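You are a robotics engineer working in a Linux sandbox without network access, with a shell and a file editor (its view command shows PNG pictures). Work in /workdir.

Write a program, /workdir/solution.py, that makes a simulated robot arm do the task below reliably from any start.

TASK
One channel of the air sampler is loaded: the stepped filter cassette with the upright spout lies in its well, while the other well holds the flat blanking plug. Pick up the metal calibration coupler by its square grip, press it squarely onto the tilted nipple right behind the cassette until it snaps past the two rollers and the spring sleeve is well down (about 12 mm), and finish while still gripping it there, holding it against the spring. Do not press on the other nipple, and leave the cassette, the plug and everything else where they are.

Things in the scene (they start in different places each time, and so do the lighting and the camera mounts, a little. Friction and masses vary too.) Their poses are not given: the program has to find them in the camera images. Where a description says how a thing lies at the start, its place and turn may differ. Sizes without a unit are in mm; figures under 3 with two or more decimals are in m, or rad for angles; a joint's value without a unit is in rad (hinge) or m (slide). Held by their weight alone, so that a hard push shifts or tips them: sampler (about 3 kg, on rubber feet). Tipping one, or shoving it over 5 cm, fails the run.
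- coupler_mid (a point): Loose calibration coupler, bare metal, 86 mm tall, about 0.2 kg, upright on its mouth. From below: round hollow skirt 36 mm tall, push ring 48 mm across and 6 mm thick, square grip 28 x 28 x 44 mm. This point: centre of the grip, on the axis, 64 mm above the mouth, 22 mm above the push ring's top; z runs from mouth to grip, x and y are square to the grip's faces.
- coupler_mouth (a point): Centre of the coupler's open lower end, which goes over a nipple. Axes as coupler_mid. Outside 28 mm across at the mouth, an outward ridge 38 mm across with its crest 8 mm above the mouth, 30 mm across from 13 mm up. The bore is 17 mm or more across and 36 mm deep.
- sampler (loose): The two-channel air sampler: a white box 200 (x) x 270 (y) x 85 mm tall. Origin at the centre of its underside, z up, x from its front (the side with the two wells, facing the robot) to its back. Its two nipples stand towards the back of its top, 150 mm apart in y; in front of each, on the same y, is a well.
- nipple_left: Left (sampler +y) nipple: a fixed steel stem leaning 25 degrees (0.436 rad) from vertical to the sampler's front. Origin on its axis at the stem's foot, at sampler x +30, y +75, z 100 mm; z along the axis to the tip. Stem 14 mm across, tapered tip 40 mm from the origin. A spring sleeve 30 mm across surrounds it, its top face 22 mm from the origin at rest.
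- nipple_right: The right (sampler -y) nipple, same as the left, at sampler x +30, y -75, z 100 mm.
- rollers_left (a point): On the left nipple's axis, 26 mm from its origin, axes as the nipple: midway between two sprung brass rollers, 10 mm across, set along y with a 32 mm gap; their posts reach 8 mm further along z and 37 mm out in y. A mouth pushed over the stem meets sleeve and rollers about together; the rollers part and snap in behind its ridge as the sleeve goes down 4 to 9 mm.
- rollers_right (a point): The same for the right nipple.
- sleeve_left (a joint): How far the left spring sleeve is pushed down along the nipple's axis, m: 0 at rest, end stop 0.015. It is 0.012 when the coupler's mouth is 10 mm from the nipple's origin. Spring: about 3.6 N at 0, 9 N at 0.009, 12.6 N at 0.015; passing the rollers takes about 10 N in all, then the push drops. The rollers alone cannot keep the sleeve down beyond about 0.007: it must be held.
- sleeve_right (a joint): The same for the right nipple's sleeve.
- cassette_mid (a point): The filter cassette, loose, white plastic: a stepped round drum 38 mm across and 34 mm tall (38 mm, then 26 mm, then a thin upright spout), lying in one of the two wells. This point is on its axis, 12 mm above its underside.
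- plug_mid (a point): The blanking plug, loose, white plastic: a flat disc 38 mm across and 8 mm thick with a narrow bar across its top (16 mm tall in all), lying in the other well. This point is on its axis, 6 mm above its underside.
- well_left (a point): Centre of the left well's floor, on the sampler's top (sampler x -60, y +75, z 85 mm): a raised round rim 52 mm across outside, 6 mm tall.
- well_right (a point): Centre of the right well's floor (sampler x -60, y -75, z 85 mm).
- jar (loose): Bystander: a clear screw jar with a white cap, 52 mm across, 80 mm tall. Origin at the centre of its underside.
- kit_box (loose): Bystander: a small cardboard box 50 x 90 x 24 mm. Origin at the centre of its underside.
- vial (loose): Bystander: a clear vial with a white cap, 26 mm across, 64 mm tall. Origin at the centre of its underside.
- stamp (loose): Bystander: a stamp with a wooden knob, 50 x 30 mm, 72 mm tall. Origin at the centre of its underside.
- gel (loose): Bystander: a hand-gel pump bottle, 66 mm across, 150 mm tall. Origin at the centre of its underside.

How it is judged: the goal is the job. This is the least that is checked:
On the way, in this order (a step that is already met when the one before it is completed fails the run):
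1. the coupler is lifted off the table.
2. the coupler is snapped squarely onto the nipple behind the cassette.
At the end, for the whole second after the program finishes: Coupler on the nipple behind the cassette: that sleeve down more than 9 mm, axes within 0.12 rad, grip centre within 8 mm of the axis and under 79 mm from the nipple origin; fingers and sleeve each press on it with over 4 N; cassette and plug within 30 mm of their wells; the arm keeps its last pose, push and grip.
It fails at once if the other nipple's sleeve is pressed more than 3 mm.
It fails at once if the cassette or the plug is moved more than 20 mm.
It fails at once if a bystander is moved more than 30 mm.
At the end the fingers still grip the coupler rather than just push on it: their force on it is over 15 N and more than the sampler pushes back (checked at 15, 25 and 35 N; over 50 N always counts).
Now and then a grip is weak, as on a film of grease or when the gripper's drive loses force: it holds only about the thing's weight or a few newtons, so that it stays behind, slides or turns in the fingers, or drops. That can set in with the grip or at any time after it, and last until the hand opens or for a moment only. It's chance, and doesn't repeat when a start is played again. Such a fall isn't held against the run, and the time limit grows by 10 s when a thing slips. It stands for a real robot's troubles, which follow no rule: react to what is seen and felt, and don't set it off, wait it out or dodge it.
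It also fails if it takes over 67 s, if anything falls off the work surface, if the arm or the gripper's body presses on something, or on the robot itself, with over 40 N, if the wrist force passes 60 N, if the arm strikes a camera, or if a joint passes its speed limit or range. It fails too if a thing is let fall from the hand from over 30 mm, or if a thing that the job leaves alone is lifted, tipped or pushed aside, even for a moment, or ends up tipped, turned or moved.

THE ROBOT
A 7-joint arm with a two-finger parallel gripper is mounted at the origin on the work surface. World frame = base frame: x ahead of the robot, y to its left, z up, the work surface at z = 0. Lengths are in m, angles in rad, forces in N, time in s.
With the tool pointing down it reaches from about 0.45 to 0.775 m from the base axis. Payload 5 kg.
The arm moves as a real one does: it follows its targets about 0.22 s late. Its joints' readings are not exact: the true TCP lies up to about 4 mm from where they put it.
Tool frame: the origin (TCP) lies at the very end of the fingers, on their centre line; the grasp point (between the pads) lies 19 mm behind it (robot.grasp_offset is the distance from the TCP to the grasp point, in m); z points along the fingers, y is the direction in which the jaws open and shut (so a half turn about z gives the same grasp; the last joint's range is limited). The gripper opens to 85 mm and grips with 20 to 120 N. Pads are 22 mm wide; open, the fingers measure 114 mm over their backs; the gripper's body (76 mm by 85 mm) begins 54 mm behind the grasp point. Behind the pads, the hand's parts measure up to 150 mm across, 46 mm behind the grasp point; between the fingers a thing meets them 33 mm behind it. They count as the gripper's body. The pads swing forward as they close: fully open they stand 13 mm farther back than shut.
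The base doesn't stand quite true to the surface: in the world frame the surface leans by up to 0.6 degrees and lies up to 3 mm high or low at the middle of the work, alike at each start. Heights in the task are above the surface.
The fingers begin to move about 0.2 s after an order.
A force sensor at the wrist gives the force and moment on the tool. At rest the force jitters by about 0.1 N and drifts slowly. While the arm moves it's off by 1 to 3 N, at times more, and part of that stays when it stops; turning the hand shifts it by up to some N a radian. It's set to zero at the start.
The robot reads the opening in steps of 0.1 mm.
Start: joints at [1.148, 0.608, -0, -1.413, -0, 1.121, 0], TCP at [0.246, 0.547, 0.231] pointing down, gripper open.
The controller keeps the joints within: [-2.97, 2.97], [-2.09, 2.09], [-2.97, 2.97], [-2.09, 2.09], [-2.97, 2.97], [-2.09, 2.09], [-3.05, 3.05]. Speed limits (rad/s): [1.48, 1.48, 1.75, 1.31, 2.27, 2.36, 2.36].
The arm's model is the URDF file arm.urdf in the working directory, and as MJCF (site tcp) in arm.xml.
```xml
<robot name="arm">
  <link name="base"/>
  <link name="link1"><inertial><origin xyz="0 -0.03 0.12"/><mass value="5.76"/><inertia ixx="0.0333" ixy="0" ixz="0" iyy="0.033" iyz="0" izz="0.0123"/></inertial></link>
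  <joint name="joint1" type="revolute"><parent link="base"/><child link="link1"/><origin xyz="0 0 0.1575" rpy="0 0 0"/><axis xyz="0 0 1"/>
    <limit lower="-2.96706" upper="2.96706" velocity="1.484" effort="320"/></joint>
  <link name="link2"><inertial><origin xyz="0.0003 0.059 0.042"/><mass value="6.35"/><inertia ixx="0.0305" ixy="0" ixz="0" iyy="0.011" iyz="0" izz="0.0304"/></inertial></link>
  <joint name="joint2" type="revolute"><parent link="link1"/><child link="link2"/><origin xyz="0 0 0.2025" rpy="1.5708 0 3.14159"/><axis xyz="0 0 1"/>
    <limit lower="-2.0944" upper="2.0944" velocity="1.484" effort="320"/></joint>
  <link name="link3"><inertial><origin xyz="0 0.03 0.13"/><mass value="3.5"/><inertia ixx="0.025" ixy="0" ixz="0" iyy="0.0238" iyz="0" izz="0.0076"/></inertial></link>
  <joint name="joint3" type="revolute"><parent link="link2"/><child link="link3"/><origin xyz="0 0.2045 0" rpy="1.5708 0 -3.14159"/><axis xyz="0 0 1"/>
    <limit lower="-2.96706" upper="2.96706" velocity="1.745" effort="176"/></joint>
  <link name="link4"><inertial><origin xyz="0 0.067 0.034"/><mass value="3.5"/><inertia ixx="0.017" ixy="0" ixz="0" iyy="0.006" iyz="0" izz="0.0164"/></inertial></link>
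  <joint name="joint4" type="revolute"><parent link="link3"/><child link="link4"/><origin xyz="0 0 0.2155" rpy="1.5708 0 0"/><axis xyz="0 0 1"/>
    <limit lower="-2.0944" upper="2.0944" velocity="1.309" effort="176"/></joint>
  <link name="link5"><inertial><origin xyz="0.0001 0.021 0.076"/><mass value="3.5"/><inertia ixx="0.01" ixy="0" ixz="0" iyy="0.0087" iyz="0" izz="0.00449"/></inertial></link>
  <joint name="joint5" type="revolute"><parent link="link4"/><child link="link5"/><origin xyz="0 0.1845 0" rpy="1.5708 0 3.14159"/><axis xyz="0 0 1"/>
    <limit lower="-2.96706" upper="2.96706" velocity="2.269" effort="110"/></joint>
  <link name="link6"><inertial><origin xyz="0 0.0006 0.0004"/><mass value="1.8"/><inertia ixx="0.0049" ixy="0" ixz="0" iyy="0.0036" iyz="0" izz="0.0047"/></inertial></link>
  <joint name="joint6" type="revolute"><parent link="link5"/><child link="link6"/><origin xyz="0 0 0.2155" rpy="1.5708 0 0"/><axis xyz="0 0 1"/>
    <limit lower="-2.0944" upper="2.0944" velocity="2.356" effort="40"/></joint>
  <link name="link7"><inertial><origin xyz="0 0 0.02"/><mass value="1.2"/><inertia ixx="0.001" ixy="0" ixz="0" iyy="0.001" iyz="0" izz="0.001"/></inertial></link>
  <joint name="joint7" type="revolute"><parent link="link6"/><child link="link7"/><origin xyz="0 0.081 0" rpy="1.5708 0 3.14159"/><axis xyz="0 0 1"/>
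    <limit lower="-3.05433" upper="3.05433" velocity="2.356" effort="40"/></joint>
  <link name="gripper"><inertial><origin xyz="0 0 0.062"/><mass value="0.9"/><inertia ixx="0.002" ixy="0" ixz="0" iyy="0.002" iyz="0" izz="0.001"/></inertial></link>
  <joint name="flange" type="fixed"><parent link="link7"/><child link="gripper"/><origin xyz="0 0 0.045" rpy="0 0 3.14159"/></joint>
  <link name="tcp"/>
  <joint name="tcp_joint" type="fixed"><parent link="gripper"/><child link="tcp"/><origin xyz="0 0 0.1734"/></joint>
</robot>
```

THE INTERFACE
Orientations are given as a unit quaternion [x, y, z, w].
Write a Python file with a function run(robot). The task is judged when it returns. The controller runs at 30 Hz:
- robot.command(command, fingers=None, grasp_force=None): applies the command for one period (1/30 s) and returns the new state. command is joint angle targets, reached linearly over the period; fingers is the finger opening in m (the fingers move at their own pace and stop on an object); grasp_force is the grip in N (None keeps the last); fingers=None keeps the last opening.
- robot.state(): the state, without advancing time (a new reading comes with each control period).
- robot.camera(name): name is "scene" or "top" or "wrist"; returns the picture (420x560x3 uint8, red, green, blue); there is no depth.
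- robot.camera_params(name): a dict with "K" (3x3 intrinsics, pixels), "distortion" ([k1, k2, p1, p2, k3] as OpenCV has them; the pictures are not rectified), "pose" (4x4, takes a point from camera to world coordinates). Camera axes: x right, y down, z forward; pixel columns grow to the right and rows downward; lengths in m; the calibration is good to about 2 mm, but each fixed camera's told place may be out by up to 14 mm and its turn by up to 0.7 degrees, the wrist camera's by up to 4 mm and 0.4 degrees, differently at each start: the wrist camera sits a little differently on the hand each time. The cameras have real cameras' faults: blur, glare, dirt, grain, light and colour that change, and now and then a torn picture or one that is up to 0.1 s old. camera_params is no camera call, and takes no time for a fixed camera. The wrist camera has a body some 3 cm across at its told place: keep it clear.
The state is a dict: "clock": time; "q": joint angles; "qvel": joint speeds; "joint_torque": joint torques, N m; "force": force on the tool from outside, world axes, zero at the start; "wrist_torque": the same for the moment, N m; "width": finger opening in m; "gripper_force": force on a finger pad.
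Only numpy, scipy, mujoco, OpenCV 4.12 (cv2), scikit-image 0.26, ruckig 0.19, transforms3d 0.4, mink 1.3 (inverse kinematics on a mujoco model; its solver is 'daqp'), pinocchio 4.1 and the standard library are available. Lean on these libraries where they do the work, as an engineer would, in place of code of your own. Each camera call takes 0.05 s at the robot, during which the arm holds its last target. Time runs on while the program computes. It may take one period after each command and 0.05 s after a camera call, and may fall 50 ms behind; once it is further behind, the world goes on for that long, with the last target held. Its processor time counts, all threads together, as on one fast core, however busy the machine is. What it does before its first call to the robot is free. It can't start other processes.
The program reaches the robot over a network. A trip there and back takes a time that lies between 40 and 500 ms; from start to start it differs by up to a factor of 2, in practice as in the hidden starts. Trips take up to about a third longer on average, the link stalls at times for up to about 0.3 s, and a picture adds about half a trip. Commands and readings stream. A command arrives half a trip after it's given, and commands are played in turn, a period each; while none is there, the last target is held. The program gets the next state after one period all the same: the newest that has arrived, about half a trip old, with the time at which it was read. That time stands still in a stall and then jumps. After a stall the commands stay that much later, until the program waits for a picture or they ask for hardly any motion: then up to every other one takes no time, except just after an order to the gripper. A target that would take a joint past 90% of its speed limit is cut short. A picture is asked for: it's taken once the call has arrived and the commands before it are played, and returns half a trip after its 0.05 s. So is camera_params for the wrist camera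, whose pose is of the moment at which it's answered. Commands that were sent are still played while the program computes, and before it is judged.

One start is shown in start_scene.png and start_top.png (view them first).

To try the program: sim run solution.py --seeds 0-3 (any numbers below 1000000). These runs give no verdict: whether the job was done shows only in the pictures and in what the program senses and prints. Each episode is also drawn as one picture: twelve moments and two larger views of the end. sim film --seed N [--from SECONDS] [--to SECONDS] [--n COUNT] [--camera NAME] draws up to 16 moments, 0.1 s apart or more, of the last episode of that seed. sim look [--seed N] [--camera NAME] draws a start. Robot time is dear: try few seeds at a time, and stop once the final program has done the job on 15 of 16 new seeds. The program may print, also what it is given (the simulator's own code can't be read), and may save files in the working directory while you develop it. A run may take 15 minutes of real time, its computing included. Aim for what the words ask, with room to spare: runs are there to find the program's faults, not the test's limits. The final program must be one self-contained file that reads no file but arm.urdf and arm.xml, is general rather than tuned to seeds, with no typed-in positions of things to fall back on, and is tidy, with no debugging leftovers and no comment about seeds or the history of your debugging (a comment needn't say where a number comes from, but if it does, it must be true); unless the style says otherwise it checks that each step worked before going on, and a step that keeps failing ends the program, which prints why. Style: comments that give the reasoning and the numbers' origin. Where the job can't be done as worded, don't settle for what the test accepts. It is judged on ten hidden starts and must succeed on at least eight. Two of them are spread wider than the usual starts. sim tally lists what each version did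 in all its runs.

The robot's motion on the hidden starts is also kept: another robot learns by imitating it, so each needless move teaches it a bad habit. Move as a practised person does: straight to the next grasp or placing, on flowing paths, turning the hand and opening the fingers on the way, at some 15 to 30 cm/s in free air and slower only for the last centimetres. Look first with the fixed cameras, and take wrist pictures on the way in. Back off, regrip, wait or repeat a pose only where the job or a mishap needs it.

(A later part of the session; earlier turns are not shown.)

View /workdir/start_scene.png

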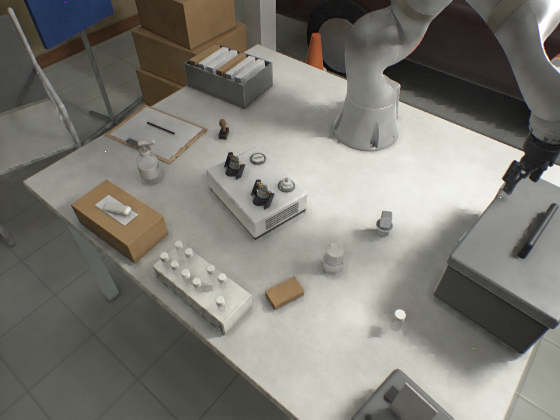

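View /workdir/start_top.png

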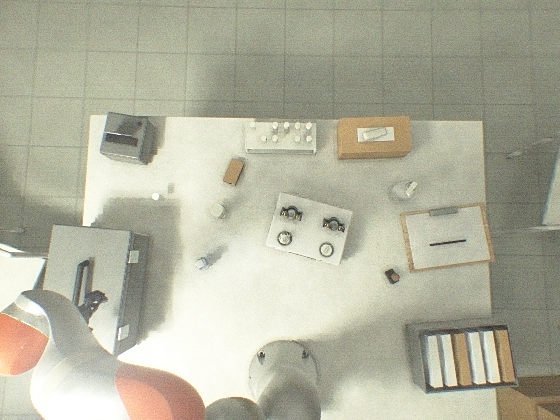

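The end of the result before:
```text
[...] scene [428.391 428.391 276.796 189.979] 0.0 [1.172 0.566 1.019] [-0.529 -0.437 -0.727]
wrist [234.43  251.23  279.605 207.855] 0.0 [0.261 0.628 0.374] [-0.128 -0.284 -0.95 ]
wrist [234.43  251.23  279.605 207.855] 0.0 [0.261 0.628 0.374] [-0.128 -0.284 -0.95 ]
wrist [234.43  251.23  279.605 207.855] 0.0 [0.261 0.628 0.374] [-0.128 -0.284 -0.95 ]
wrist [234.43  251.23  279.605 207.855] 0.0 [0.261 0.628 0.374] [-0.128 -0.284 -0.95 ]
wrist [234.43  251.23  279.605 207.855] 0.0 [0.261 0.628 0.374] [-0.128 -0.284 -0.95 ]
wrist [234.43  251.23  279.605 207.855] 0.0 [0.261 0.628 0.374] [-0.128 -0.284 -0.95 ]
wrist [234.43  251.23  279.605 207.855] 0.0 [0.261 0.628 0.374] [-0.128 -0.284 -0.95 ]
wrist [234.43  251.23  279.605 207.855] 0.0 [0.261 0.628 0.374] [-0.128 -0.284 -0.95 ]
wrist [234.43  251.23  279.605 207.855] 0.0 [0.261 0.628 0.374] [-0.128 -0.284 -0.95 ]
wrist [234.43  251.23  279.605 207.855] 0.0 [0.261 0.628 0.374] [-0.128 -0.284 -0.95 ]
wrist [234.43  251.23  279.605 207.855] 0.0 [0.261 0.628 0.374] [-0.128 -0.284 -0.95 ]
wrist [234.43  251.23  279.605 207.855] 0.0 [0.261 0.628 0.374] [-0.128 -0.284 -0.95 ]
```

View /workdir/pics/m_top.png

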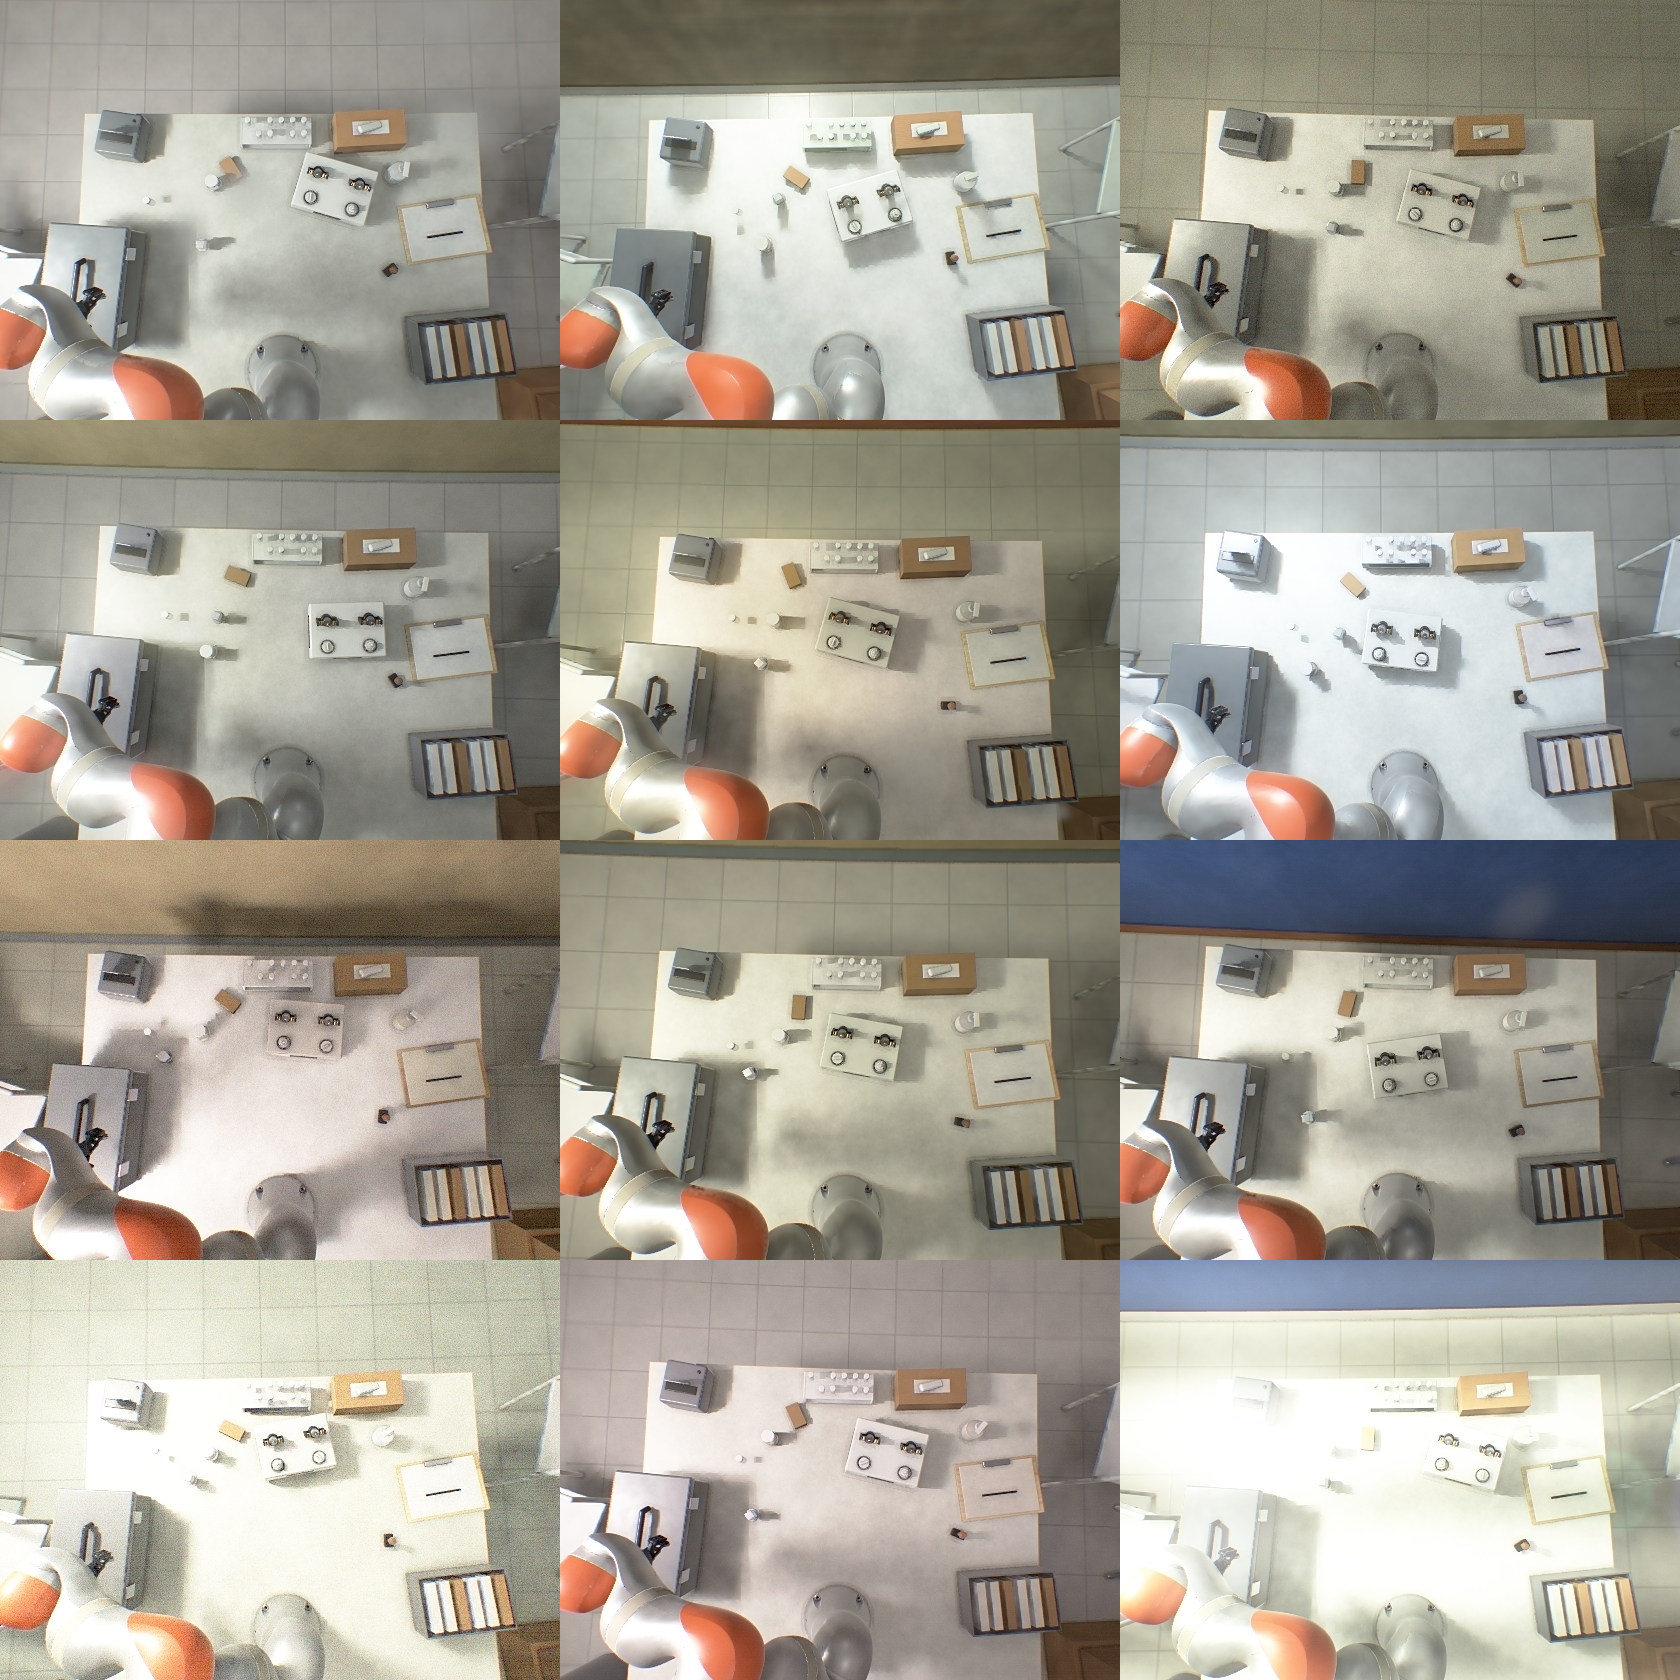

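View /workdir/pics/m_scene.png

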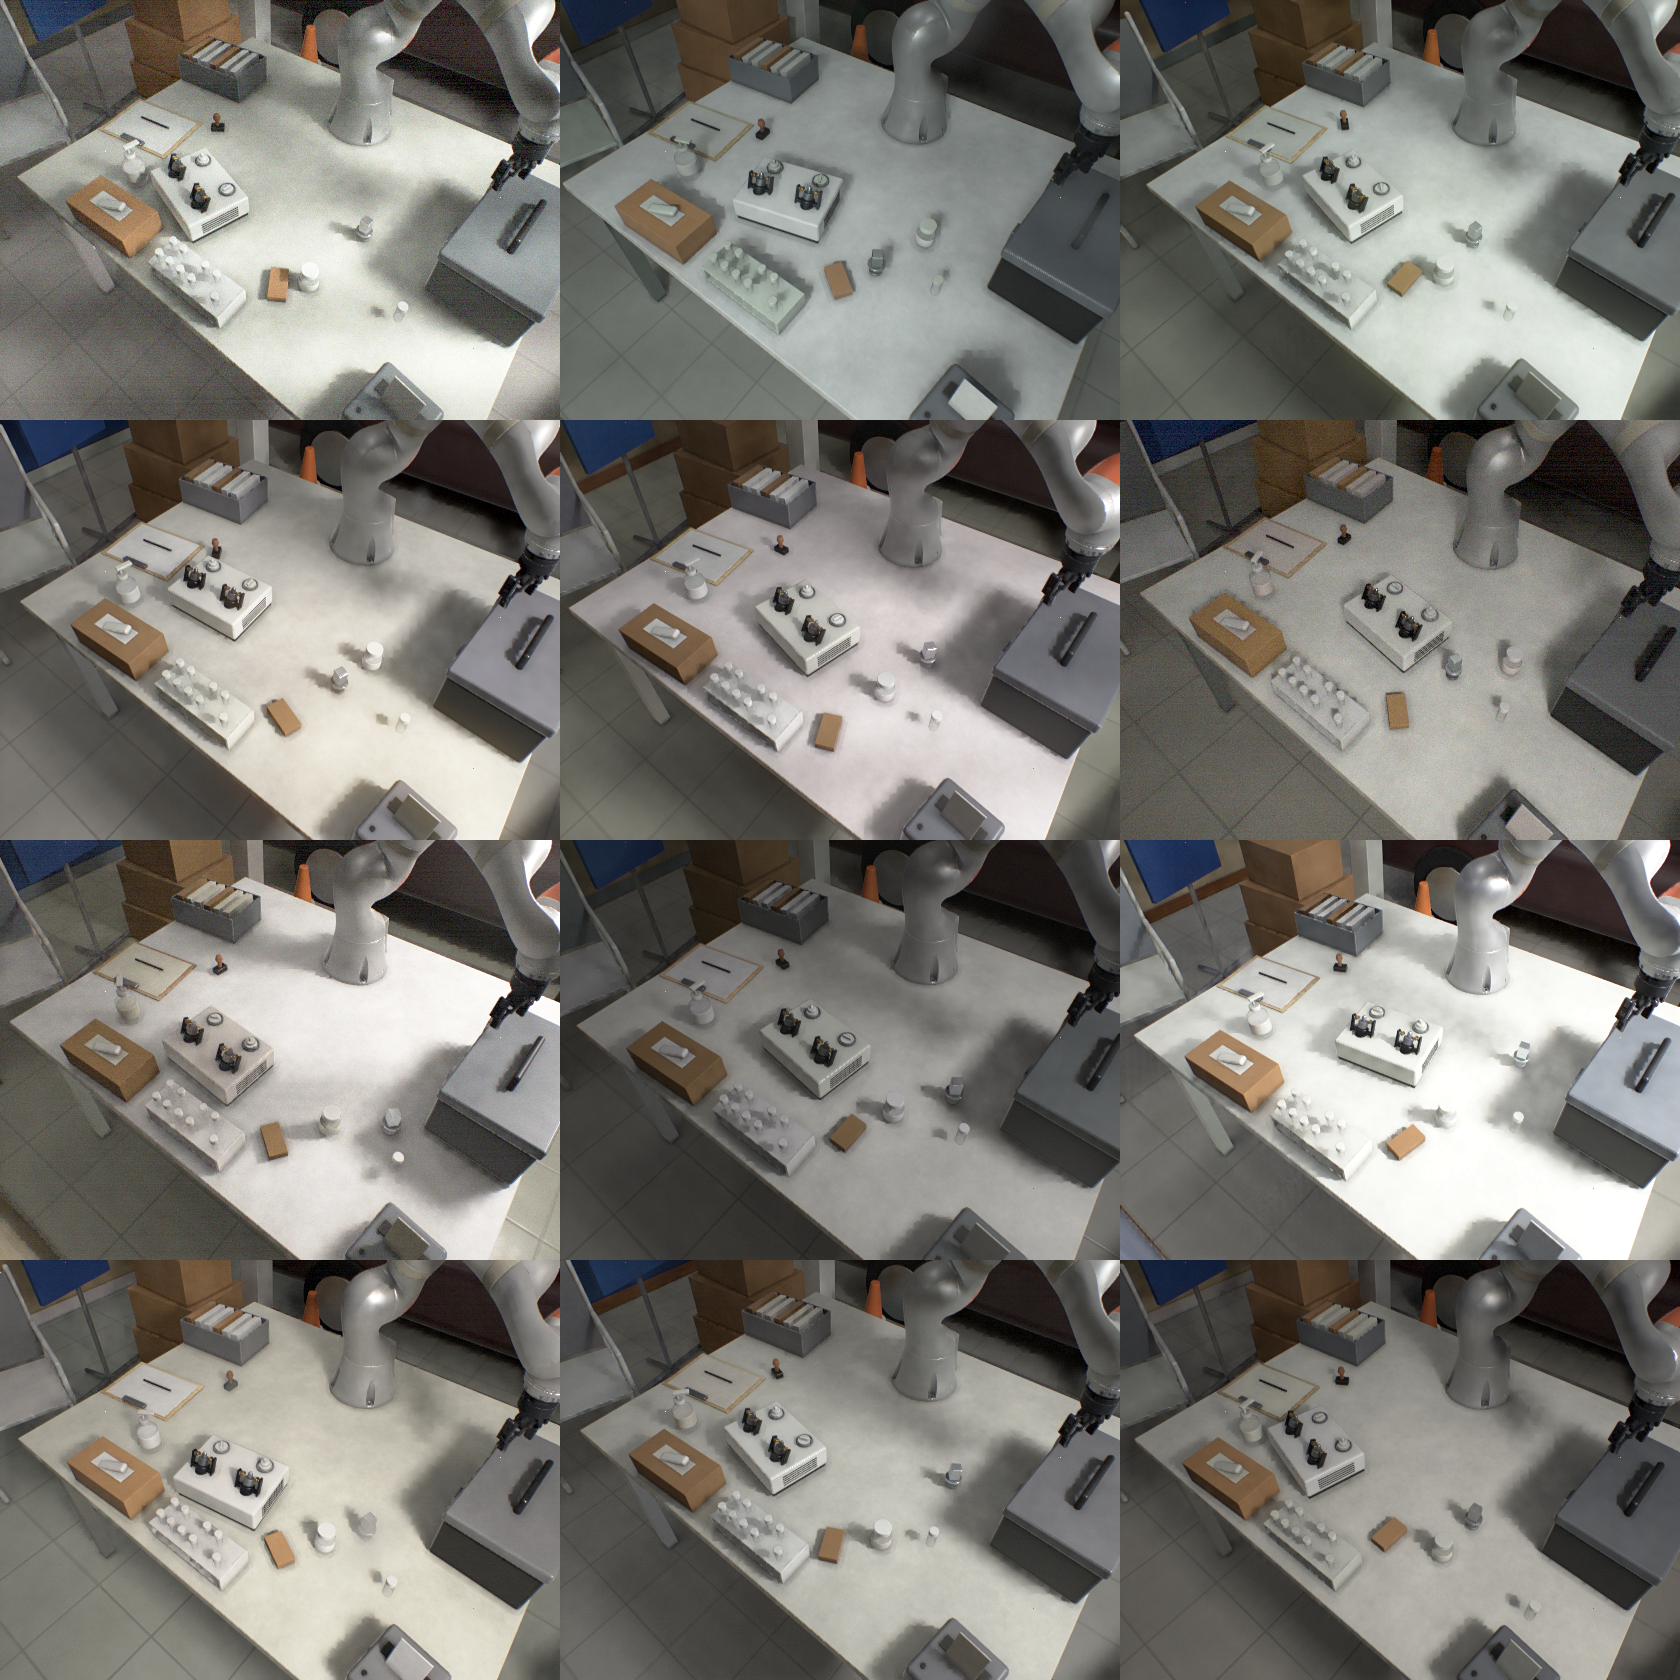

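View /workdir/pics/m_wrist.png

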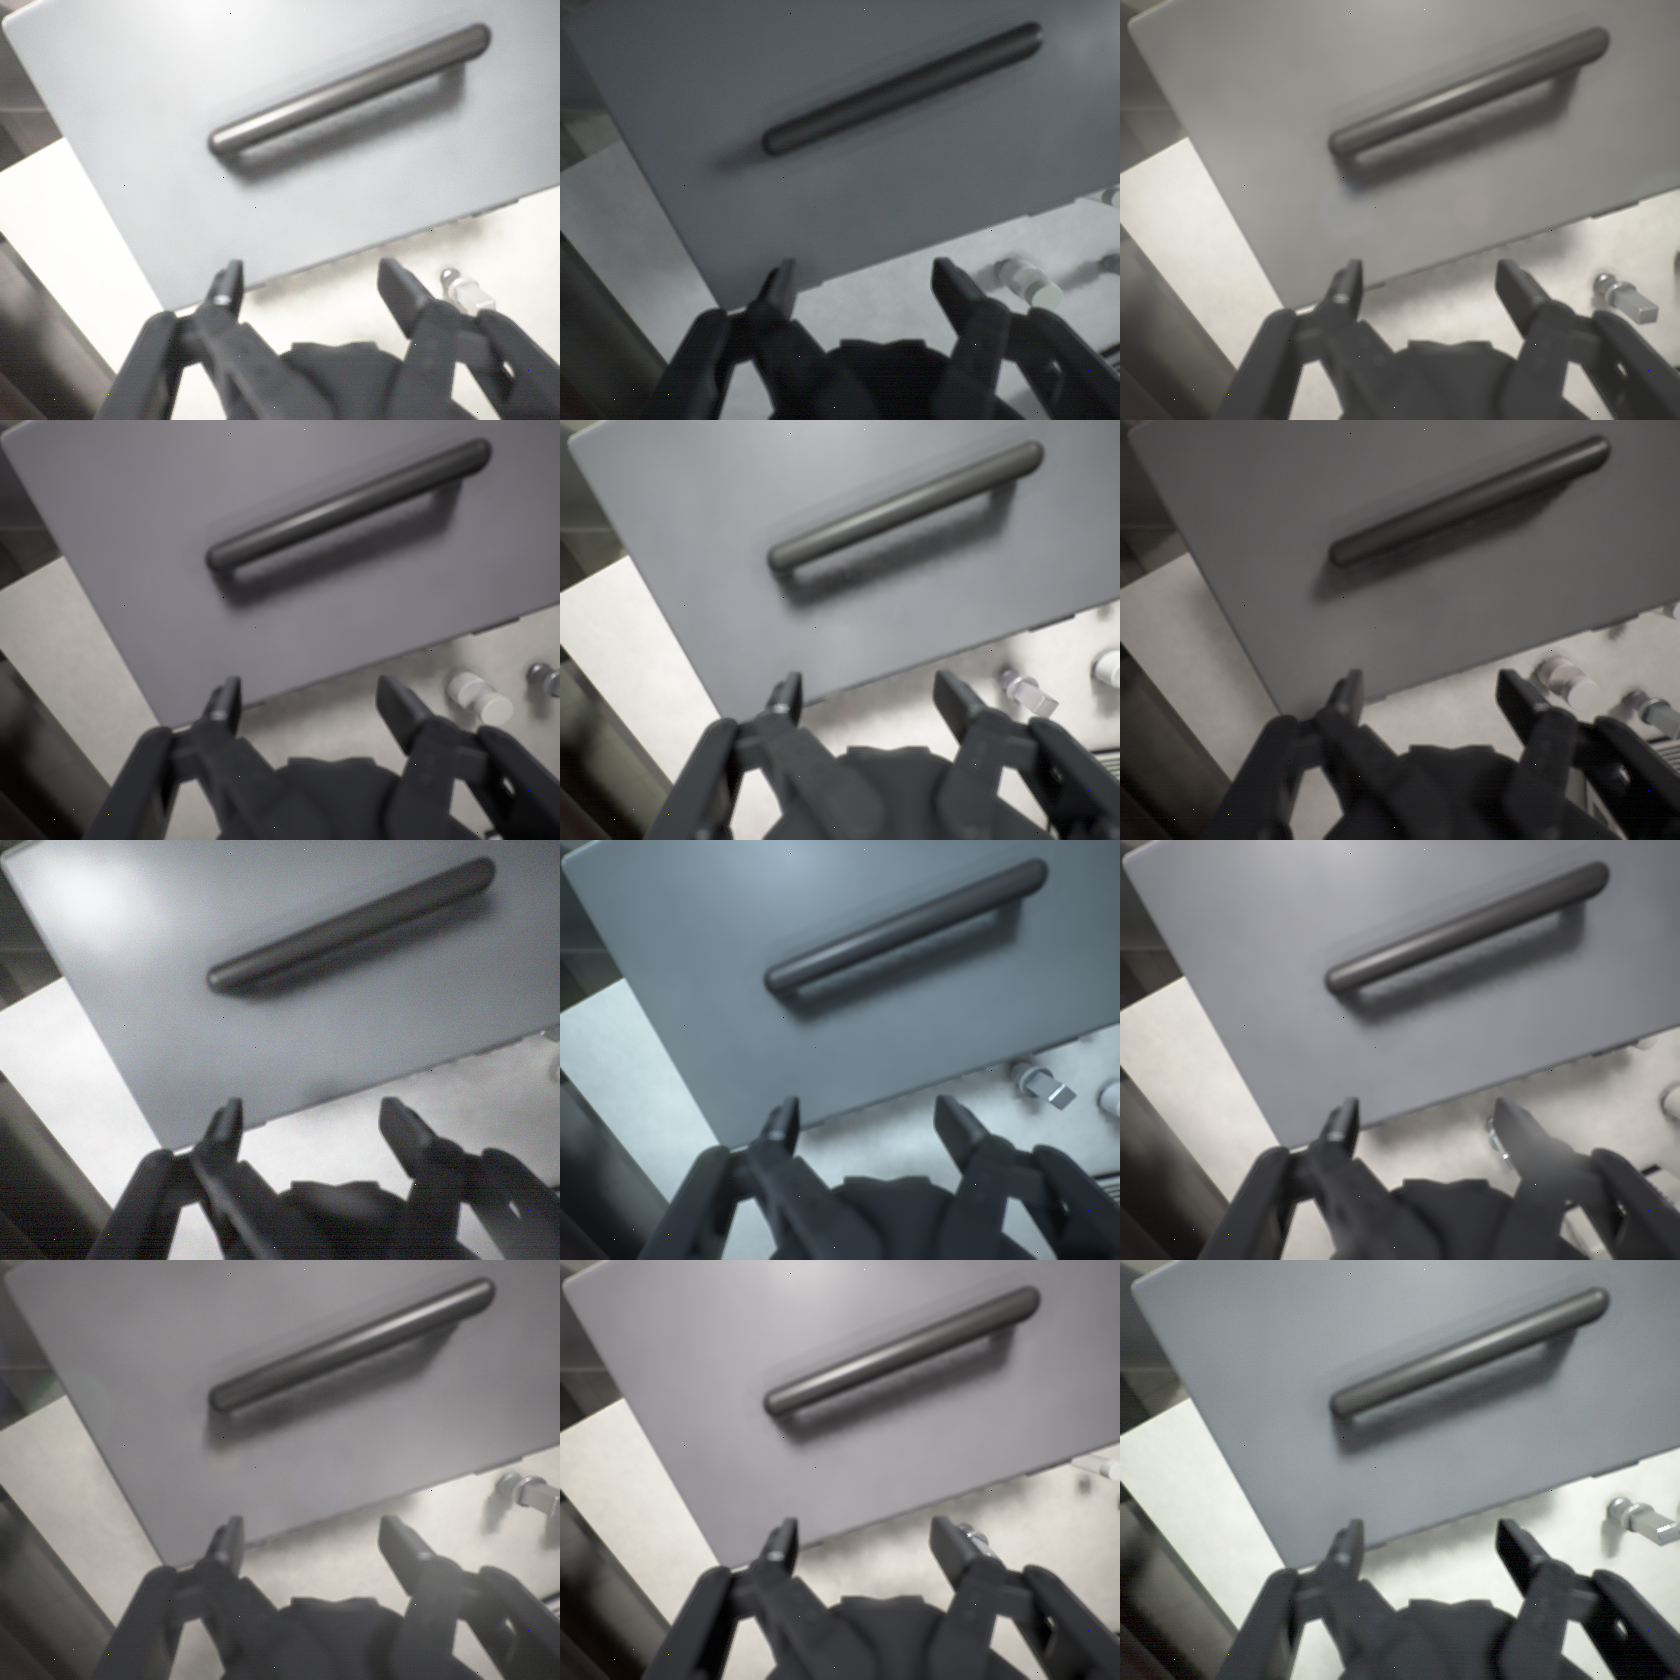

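```bash
cd /workdir; cat > z.py <<'E'
import pickle,cv2,numpy as np,mujoco
D=pickle.load(open('data/starts.pkl','rb'))
m=np.vstack([np.hstack([cv2.resize(d['scene'][130:320,140:420],None,fx=3,fy=3,interpolation=cv2.INTER_CUBIC) for d in D[i:i+2]]) for i in (0,4,8)])
cv2.imwrite('pics/z.png',m[...,::-1])
M=mujoco.MjModel.from_xml_path('arm.xml');d=mujoco.MjData(M)
np.set_printoptions(precision=5,suppress=True)
for s in D[:4]:
    d.qpos[:]=s['s']['q'];mujoco.mj_forward(M,d)
    T=np.eye(4);T[:3,:3]=d.site_xmat[0].reshape(3,3);T[:3,3]=d.site_xpos[0]
    print(np.linalg.inv(T)@s['wrist_p']['pose'])
print(T)
E
python z.py
```

View /workdir/pics/z.png

View /workdir/pics/look_1.png

```text
[[-0.00027 -0.95006 -0.31207  0.0798 ]
 [ 1.      -0.00014 -0.00043 -0.01912]
 [ 0.00037 -0.31207  0.95006 -0.1428 ]
 [ 0.       0.       0.       1.     ]]
[[-0.00027 -0.95006 -0.31208  0.0798 ]
 [ 1.      -0.00014 -0.00043 -0.01911]
 [ 0.00036 -0.31208  0.95006 -0.1428 ]
 [ 0.       0.       0.       1.     ]]
[[-0.00028 -0.95006 -0.31208  0.07979]
 [ 1.      -0.00015 -0.00043 -0.01911]
 [ 0.00036 -0.31208  0.95006 -0.14281]
 [ 0.       0.       0.       1.     ]]
[[-0.00027 -0.95005 -0.31209  0.07979]
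 [ 1.      -0.00014 -0.00042 -0.01912]
 [ 0.00035 -0.31209  0.95005 -0.1428 ]
 [ 0.       0.       0.       1.     ]]
[[ 0.41033  0.91194 -0.00001  0.24619]
 [ 0.91194 -0.41033  0.       0.54715]
 [-0.      -0.00001 -1.       0.23133]
 [ 0.       0.       0.       1.     ]]
```

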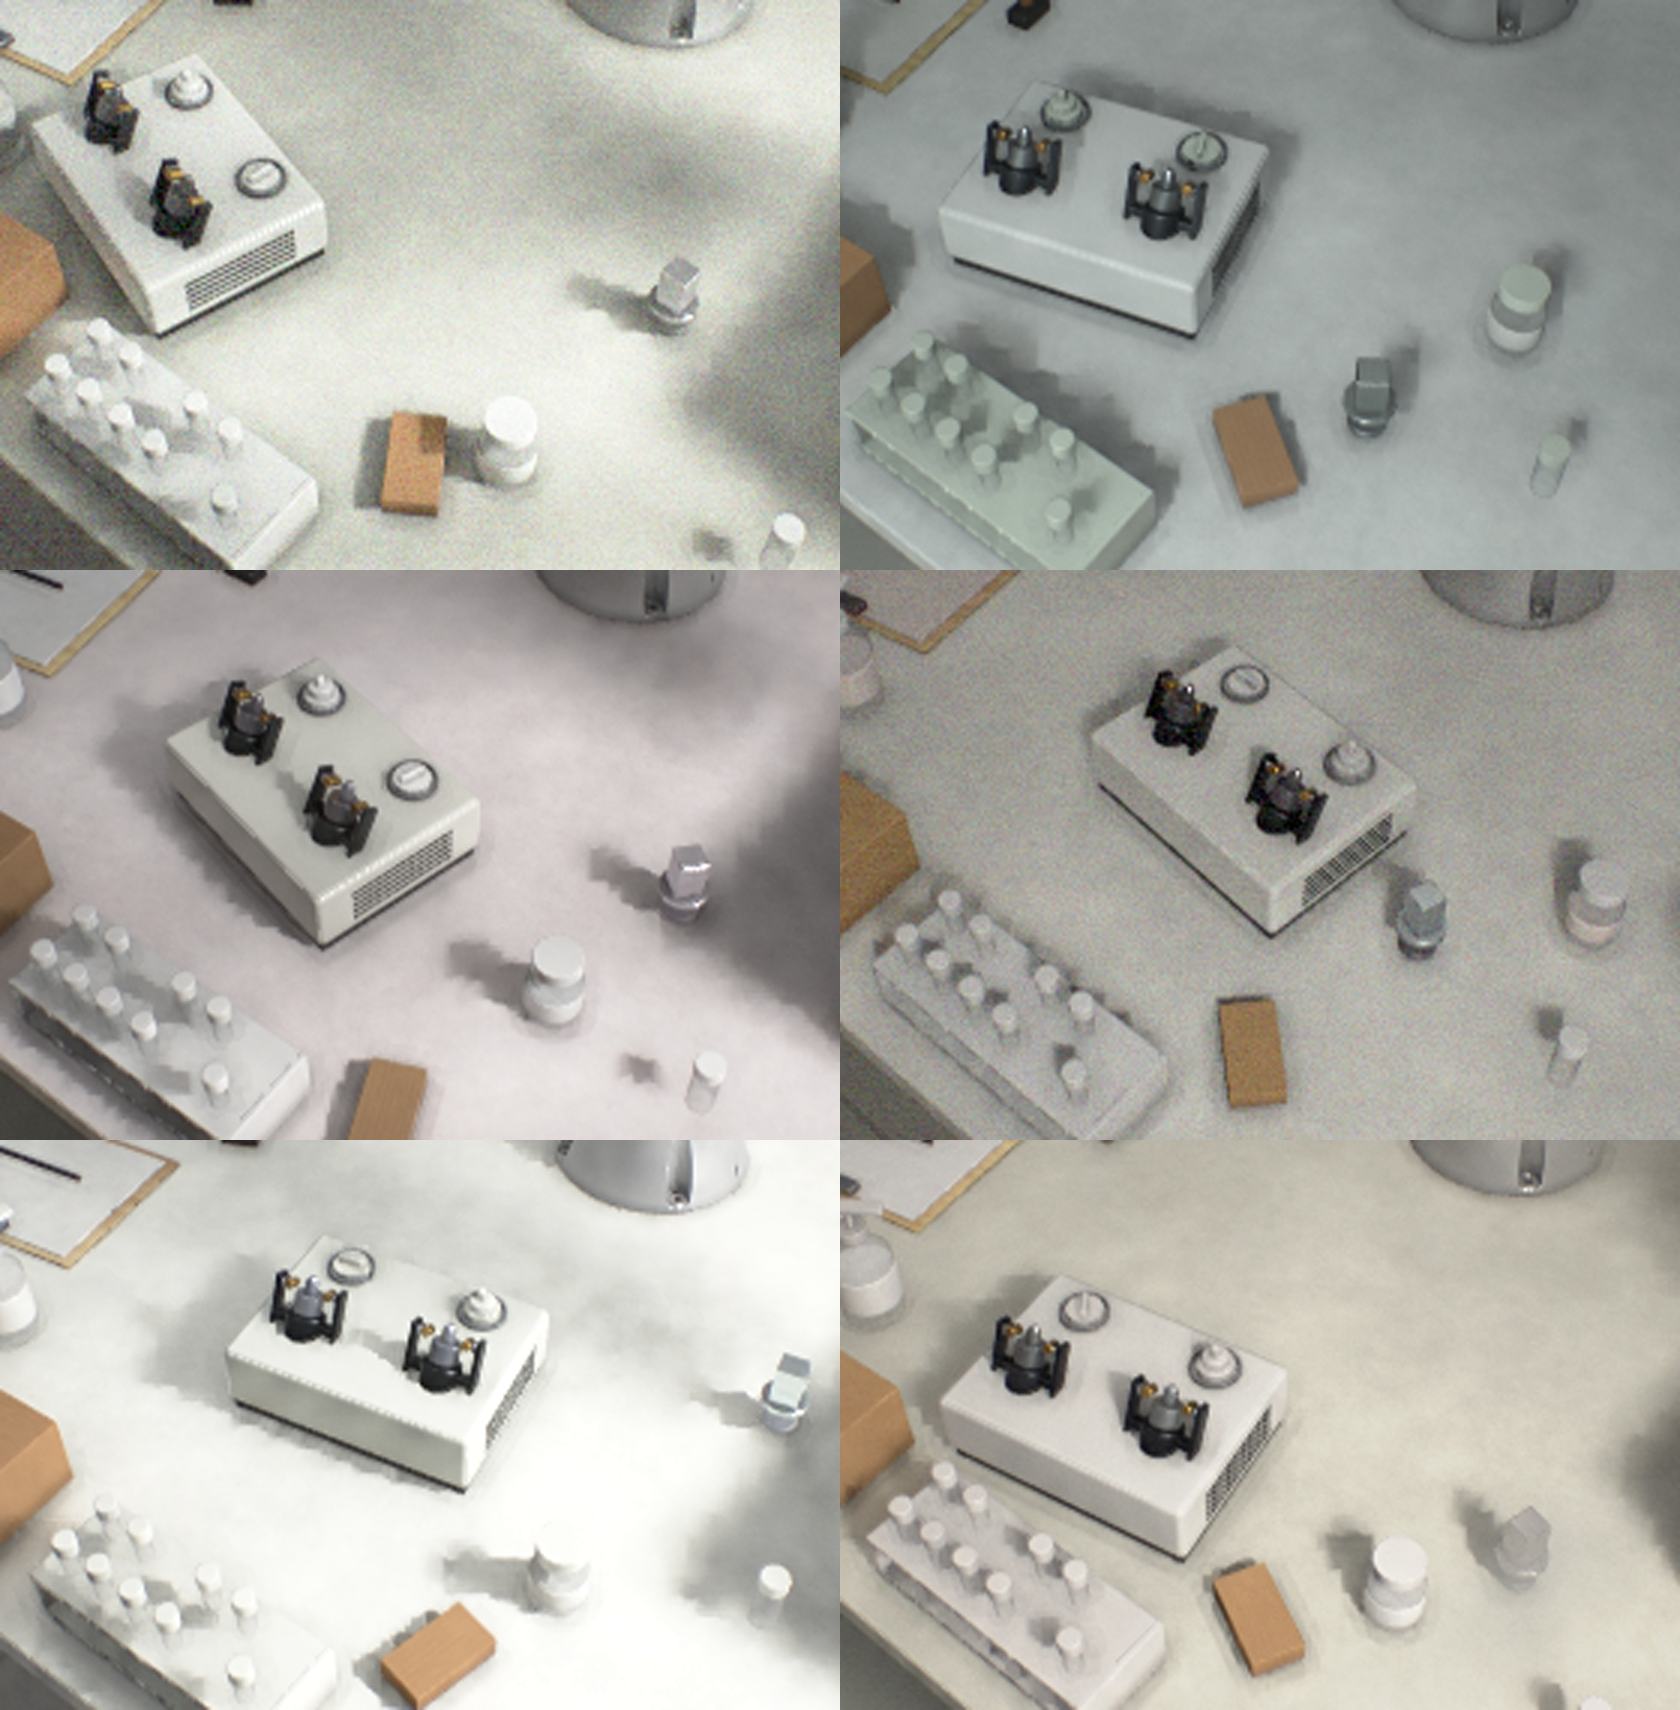

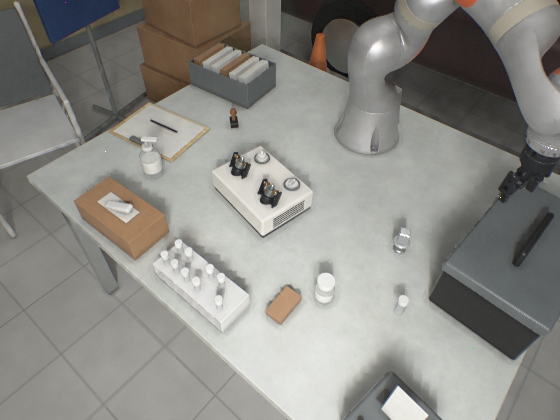

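```bash
cd /workdir; cat > vis.py <<'E'
import numpy as np, cv2
from scipy import ndimage, optimize
from scipy.spatial.transform import Rotation as Rot
def frame(p=(0,0,0),yaw=0.,pitch=0.):
    T=np.eye(4);c,s,cp,sp=np.cos(yaw),np.sin(yaw),np.cos(pitch),np.sin(pitch)
    T[:3,:3]=[[c*cp,-s,c*sp],[s*cp,c,s*sp],[-sp,0,cp]];T[:3,3]=p;return T
def move(T,p): return np.asarray(p)@T[:3,:3].T+T[:3,3]
def circle(r,z,n,c=(0,0)):
    a=(np.arange(n)+.5)*2*np.pi/n
    return np.c_[c[0]+r*np.cos(a),c[1]+r*np.sin(a),np.full(n,z)]
def nipple(side): return frame((.03,.075*side,.1),pitch=-.436)
class View:
    def __init__(s,img,par,pose=None):
        s.rgb=img;s.K=par['K'];s.k1=par['distortion'][0];s.pose=par['pose'] if pose is None else pose
        s.eye=s.pose[:3,3]
        s.grey=cv2.cvtColor(img,cv2.COLOR_RGB2GRAY).astype(np.float32)
        s.log=np.log(cv2.GaussianBlur(s.grey,(0,0),.7)+10)
        s.gx=cv2.Sobel(s.log,-1,1,0,scale=1/8);s.gy=cv2.Sobel(s.log,-1,0,1,scale=1/8)
    def project(s,p):
        c=(p-s.eye)@s.pose[:3,:3];n=c[...,:2]/np.maximum(c[...,2:],1e-3)
        if s.k1: n=n*(1+s.k1*(n*n).sum(-1,keepdims=True))
        return n*[s.K[0,0],s.K[1,1]]+s.K[:2,2]
    def at(s,im,uv):
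        m=uv.astype(np.float32).reshape(-1,uv.shape[-2],2)
        r=cv2.remap(im,m,None,cv2.INTER_LINEAR,borderMode=cv2.BORDER_REPLICATE)
        return r.reshape(uv.shape[:-1]+im.shape[2:])
def sampler_pts():
    dark=[];light=[]
    for s in (1,-1):
        dark.append(circle(.0235,.09,16,(-.06,.075*s)));light.append(circle(.035,.085,16,(-.06,.075*s)))
        n=[(x,y,z) for x in(-.008,.008) for y in(-.033,.033) for z in (0,.015,.03)]+[(x,y,-.003) for x,y in((.014,0),(-.014,0),(0,.02),(0,-.02))]
        dark.append(move(nipple(s),n));light.append(circle(.055,.1,16,(.025,.075*s)))
    return np.vstack(dark),np.vstack(light)
DK,LT=sampler_pts()
def sscore(v,x):
    T=frame((x[0],x[1],0),x[2])
    return (v.at(v.log,v.project(move(T,LT)))-v.at(v.log,v.project(move(T,DK)))).reshape(4,-1).mean(1)
def find_sampler(v,xs,ys,yaws):
    G=np.stack(np.meshgrid(xs,ys,[0],indexing='ij'),-1).reshape(-1,1,3)
    best=(-9,)
    for a in yaws:
        T=frame(yaw=a)
        c=(v.at(v.log,v.project(G+move(T,LT)))-v.at(v.log,v.project(G+move(T,DK)))).reshape(len(G),4,-1).mean(2)
        sc=np.sqrt(np.maximum(c,0)).mean(1);i=sc.argmax()
        if sc[i]>best[0]:best=(sc[i],np.r_[G[i,0,:2],a])
    x=best[1]
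    r=optimize.minimize(lambda x:-sscore(v,x).mean(),x,method='Nelder-Mead',options=dict(initial_simplex=x+np.vstack([np.zeros(3),np.diag([.004,.004,.04])]),xatol=2e-4,fatol=1e-4))
    return r.x,sscore(v,r.x)
E
cat > t1.py <<'E'
from vis import *;import pickle,time
np.set_printoptions(precision=3,suppress=True,linewidth=200)
D=pickle.load(open('data/starts.pkl','rb'))
for d in D:
    t,s=View(d['top'],d['top_p']),View(d['scene'],d['scene_p'])
    x,c=find_sampler(t,np.arange(.4,.8,.007),np.arange(-.3,.2,.007),np.arange(-.6,.61,.1))
    r=np.arange(-.05,.05,.005)
    y,e=find_sampler(s,x[0]+r,x[1]+r,[x[2]])
    m=(x+y)/2
    print(x,y-x,c,e,[round(np.linalg.norm(move(frame((m[0],m[1],0),m[2])@nipple(k),[0,0,z])-[0,0,.36]),3) for k in(1,-1) for z in (.354,.44)])
E
python t1.py
```

```text
[ 0.651 -0.19  -0.298] [-0.027 -0.003  0.003] [0.485 0.651 0.474 0.606] [0.442 0.948 0.336 0.8  ] [np.float64(0.555), np.float64(0.535), np.float64(0.555), np.float64(0.534)]
[ 0.574 -0.076  0.272] [ 0.023 -0.015  0.002] [0.373 0.565 0.433 0.598] [0.316 0.766 0.277 0.838] [np.float64(0.456), np.float64(0.441), np.float64(0.529), np.float64(0.516)]
[ 0.603 -0.132 -0.25 ] [-0.011  0.021  0.005] [0.431 0.84  0.536 0.748] [0.342 0.884 0.321 1.001] [np.float64(0.504), np.float64(0.485), np.float64(0.495), np.float64(0.476)]
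[ 0.558 -0.214  0.052] [0.002 0.013 0.005] [0.379 0.837 0.447 0.871] [0.344 0.895 0.296 0.986] [np.float64(0.461), np.float64(0.446), np.float64(0.533), np.float64(0.52)]
[ 0.561 -0.03  -0.256] [-0.012 -0.017  0.001] [0.419 0.734 0.443 0.842] [0.349 0.978 0.341 0.97 ] [np.float64(0.467), np.float64(0.451), np.float64(0.432), np.float64(0.416)]
[ 0.521  0.003 -0.139] [ 0.002 -0.014  0.027] [0.431 0.614 0.429 0.681] [0.271 1.239 0.191 1.276] [np.float64(0.426), np.float64(0.412), np.float64(0.404), np.float64(0.389)]
[ 0.651 -0.087 -0.07 ] [0.011 0.003 0.001] [0.479 0.693 0.379 0.609] [0.416 0.812 0.393 0.821] [np.float64(0.547), np.float64(0.526), np.float64(0.557), np.float64(0.537)]
[ 0.584 -0.044 -0.157] [-0.021  0.011 -0.011] [0.451 0.82  0.474 0.834] [0.408 1.059 0.376 1.001] [np.float64(0.475), np.float64(0.458), np.float64(0.458), np.float64(0.44)]
[ 0.51  -0.032  0.169] [ 0.013  0.005 -0.004] [0.407 0.882 0.336 0.845] [0.266 0.911 0.231 0.969] [np.float64(0.392), np.float64(0.378), np.float64(0.434), np.float64(0.421)]
[ 0.673 -0.039  0.158] [-0.018  0.006  0.001] [0.362 0.564 0.299 0.605] [0.339 1.145 0.321 1.098] [np.float64(0.538), np.float64(0.518), np.float64(0.576), np.float64(0.557)]
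[ 0.614 -0.159 -0.216] [ 0.001  0.011 -0.013] [0.434 0.751 0.429 0.744] [0.386 1.026 0.363 0.917] [np.float64(0.522), np.float64(0.502), np.float64(0.526), np.float64(0.506)]
[ 0.612 -0.209 -0.284] [ 0.007 -0.013 -0.001] [0.248 0.308 0.291 0.354] [0.4   1.048 0.397 0.952] [np.float64(0.537), np.float64(0.517), np.float64(0.547), np.float64(0.526)]
```

```bash
cd /workdir; cat >> vis.py <<'E'

PZ=np.array([0,8,13,35.99,36,42])*1e-3;PR=np.array([14,19,15,15,24,24])*1e-3
def in_coupler(p,m=4e-4):
    z=p[...,2];r=np.hypot(p[...,0],p[...,1])
    return ((z>m)&(z<.042-m)&(r<np.interp(z,PZ,PR)-m))|((z>.04)&(z<.086-m)&(np.abs(p[...,:2]).max(-1)<.014-m))
def seg(a,b,step):
    a,b=np.asarray(a,float),np.asarray(b,float);L=np.linalg.norm(b-a);n=max(1,round(L/step))
    return np.c_[a+(np.arange(n)[:,None]+.5)/n*(b-a),np.tile((b-a)/L,(n,1))]
def ring(r,z,step,c=(0,0)):
    p=circle(r,z,round(2*np.pi*r/step));return np.c_[p+[*c,0],-p[:,1]/r,p[:,0]/r,0*p[:,0]]
import functools
@functools.cache
def fixed_edges(step):
    E=[ring(r,z,step) for r,z in((.014,0),(.019,.008),(.024,.036),(.024,.042))]
    c=.014*np.array([(1,1),(-1,1),(-1,-1),(1,-1)])
    for a,b in zip(c,np.roll(c,1,0)):
        E+=[seg((*a,.086),(*b,.086),step),seg((*a,.042),(*b,.042),step),seg((*a,.042),(*a,.086),step)]
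    return np.vstack(E)
def coupler_edges(T,eye,step):
    e=(eye-T[:3,3])@T[:3,:3];E=[fixed_edges(step)]
    d=np.hypot(*e[:2])
    if d>.03:
      for s in(1,-1):
        a=np.arctan2(e[1],e[0])+s*np.arccos(.015/d);u=np.array([np.cos(a),np.sin(a)])
        E.append(seg((*u*.015,.013),(*u*.015,.036),step))
    E=np.vstack(E);r=e-E[:,:3];r/=np.linalg.norm(r,axis=1)[:,None]
    hid=in_coupler(E[:,None,:3]+r[:,None]*np.arange(.002,.07,.003)[:,None]).any(1)
    return E[~hid]
def img_edges(v,T,E):
    uv=v.project(move(T,E[:,:3]));t=v.project(move(T,E[:,:3]+1e-4*E[:,3:]))-uv
    t/=np.linalg.norm(t,axis=1)[:,None]+1e-12
    return uv,np.c_[-t[:,1],t[:,0]]
def orient(v,c=.02):
    m2=v.gx**2+v.gy**2;c=max(c,2*np.sqrt(np.median(m2[::4,::4])))
    return np.dstack([v.gx**2-v.gy**2,2*v.gx*v.gy])/(m2+c*c)[...,None].astype(np.float32)
def cmap(v,x0,y0,nx,ny,shift=(0,0),cell=.0025,n=32,yaws=np.arange(6)*np.pi/12):
    O=orient(v);out=np.zeros((len(yaws),nx*n,ny*n),np.float32)
    for i in range(nx):
        for j in range(ny):
            G=np.stack(np.meshgrid(x0+shift[0]+cell*(i*n+np.arange(n)),y0+shift[1]+cell*(j*n+np.arange(n)),[.05],indexing='ij'),-1).reshape(-1,3)
            c=G.mean(0);du=(v.project(G)-v.project(c)).astype(np.float32)
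            for k,a in enumerate(yaws):
                T=frame((c[0],c[1],0),a);uv,nn=img_edges(v,T,coupler_edges(T,v.eye,.006))
                w=np.c_[nn[:,0]**2-nn[:,1]**2,2*nn[:,0]*nn[:,1]].astype(np.float32)
                out[k,i*n:i*n+n,j*n:j*n+n]=(v.at(O,du[:,None]+uv.astype(np.float32)).reshape(n*n,-1)@w.ravel()/len(w)).reshape(n,n)
    return out
E
cat > t2.py <<'E'
from vis import *;import pickle,time
cv2.setNumThreads(1)
np.set_printoptions(precision=3,suppress=True,linewidth=200)
D=pickle.load(open('data/starts.pkl','rb'))
for d in D:
    t,s=View(d['top'],d['top_p']),View(d['scene'],d['scene_p'])
    x,c=find_sampler(t,np.arange(.4,.8,.007),np.arange(-.3,.2,.007),np.arange(-.6,.61,.1))
    r=np.arange(-.05,.05,.005)
    y,e=find_sampler(s,x[0]+r,x[1]+r,[x[2]])
    m=(x+y)/2;t0=time.time()
    A=cmap(t,.2,-.5,8,14,(x-m)[:2]);B=cmap(s,.2,-.5,8,14,(y-m)[:2])
    A,B=[ndimage.maximum_filter(M,(1,3,3)) for M in(A,B)]
    S=A+B;K=S.argmax(0);S=S.max(0);o=[]
    for _ in range(3):
        i,j=np.unravel_index(S.argmax(),S.shape);o.append(np.array([.2+i*.0025,-.5+j*.0025,K[i,j]*15,A[K[i,j],i,j],B[K[i,j],i,j]]));S[max(i-16,0):i+16,max(j-16,0):j+16]=0
    print(*o,round(time.time()-t0,2))
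E
python t2.py
```

```text
[ 0.345 -0.383 30.     0.506  0.168] [0.438 0.285 0.    0.28  0.388] [ 0.522 -0.282 45.     0.381  0.285] 2.19
[ 0.617  0.243 30.     0.344  0.603] [ 0.512 -0.022  0.     0.593  0.172] [ 0.545 -0.182  0.     0.563  0.141] 2.31
[ 0.5    0.26  75.     0.399  0.477] [ 0.333 -0.4   60.     0.554  0.257] [ 0.562 -0.037 45.     0.51   0.122] 2.14
[ 0.473  0.305 15.     0.515  0.287] [ 0.595  0.263 60.     0.257  0.495] [ 0.388 -0.388 45.     0.457  0.289] 2.17
[ 0.3   -0.362  0.     0.69   0.128] [ 0.438  0.315 45.     0.403  0.404] [ 0.512  0.052 30.     0.584  0.123] 2.26
[ 0.552  0.225 60.     0.229  0.507] [ 0.32  -0.422 45.     0.426  0.294] [0.47  0.083 0.    0.576 0.091] 2.3
[ 0.548  0.425 45.     0.426  0.446] [ 0.608  0.    15.     0.561  0.1  ] [ 0.588 -0.16   0.     0.558  0.069] 2.24
[ 0.47   0.363 30.     0.468  0.52 ] [ 0.312 -0.397 75.     0.686  0.247] [ 0.528  0.045 45.     0.579  0.122] 2.43
[ 0.325  0.318 15.     0.349  0.454] [ 0.292 -0.432 15.     0.561  0.162] [ 0.465 -0.115 60.     0.575  0.093] 2.4
[0.798 0.568 0.    0.396 0.33 ] [ 0.555  0.348 75.     0.26   0.42 ] [ 0.617 -0.122 45.     0.642  0.011] 2.42
[ 0.328 -0.417 60.     0.706  0.235] [ 0.375  0.335 30.     0.231  0.517] [ 0.575 -0.068  0.     0.6    0.141] 2.43
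[ 0.288 -0.415 15.     0.509  0.193] [0.515 0.305 0.    0.226 0.453] [ 0.578 -0.13  15.     0.547  0.06 ] 2.49
```

```bash
cd /workdir; cat > t3.py <<'E'
from vis import *;import pickle
np.set_printoptions(precision=3,suppress=True,linewidth=200)
D=pickle.load(open('data/starts.pkl','rb'));d=D[0]
t,s,w=[View(d[n],d[n+'_p']) for n in('top','scene','wrist')]
def tri(*o):
    r=optimize.least_squares(lambda p:np.concatenate([v.project(p)-u for v,u in o]),[.3,.5,.1]);print(r.x,r.fun)
tri((t,(130,228)),(s,(442,257)))
tri((t,(108,345)),(w,(165,312)))
tri((t,(86,262)),(s,(513,249)),(w,(475,38)))
tri((t,(402,168)),(s,(130,146)))
E
python t3.py
```

```text
[0.496 0.502 0.185] [-4.621  2.426 -3.937  0.383]
[0.124 0.542 0.218] [-5.959  9.518  3.249 -0.062]
[0.39  0.622 0.207] [-4.509  2.669 -5.005  0.265 -0.058 -0.306]
[ 0.692 -0.397  0.171] [-0.597  0.583 -0.737 -0.186]
```

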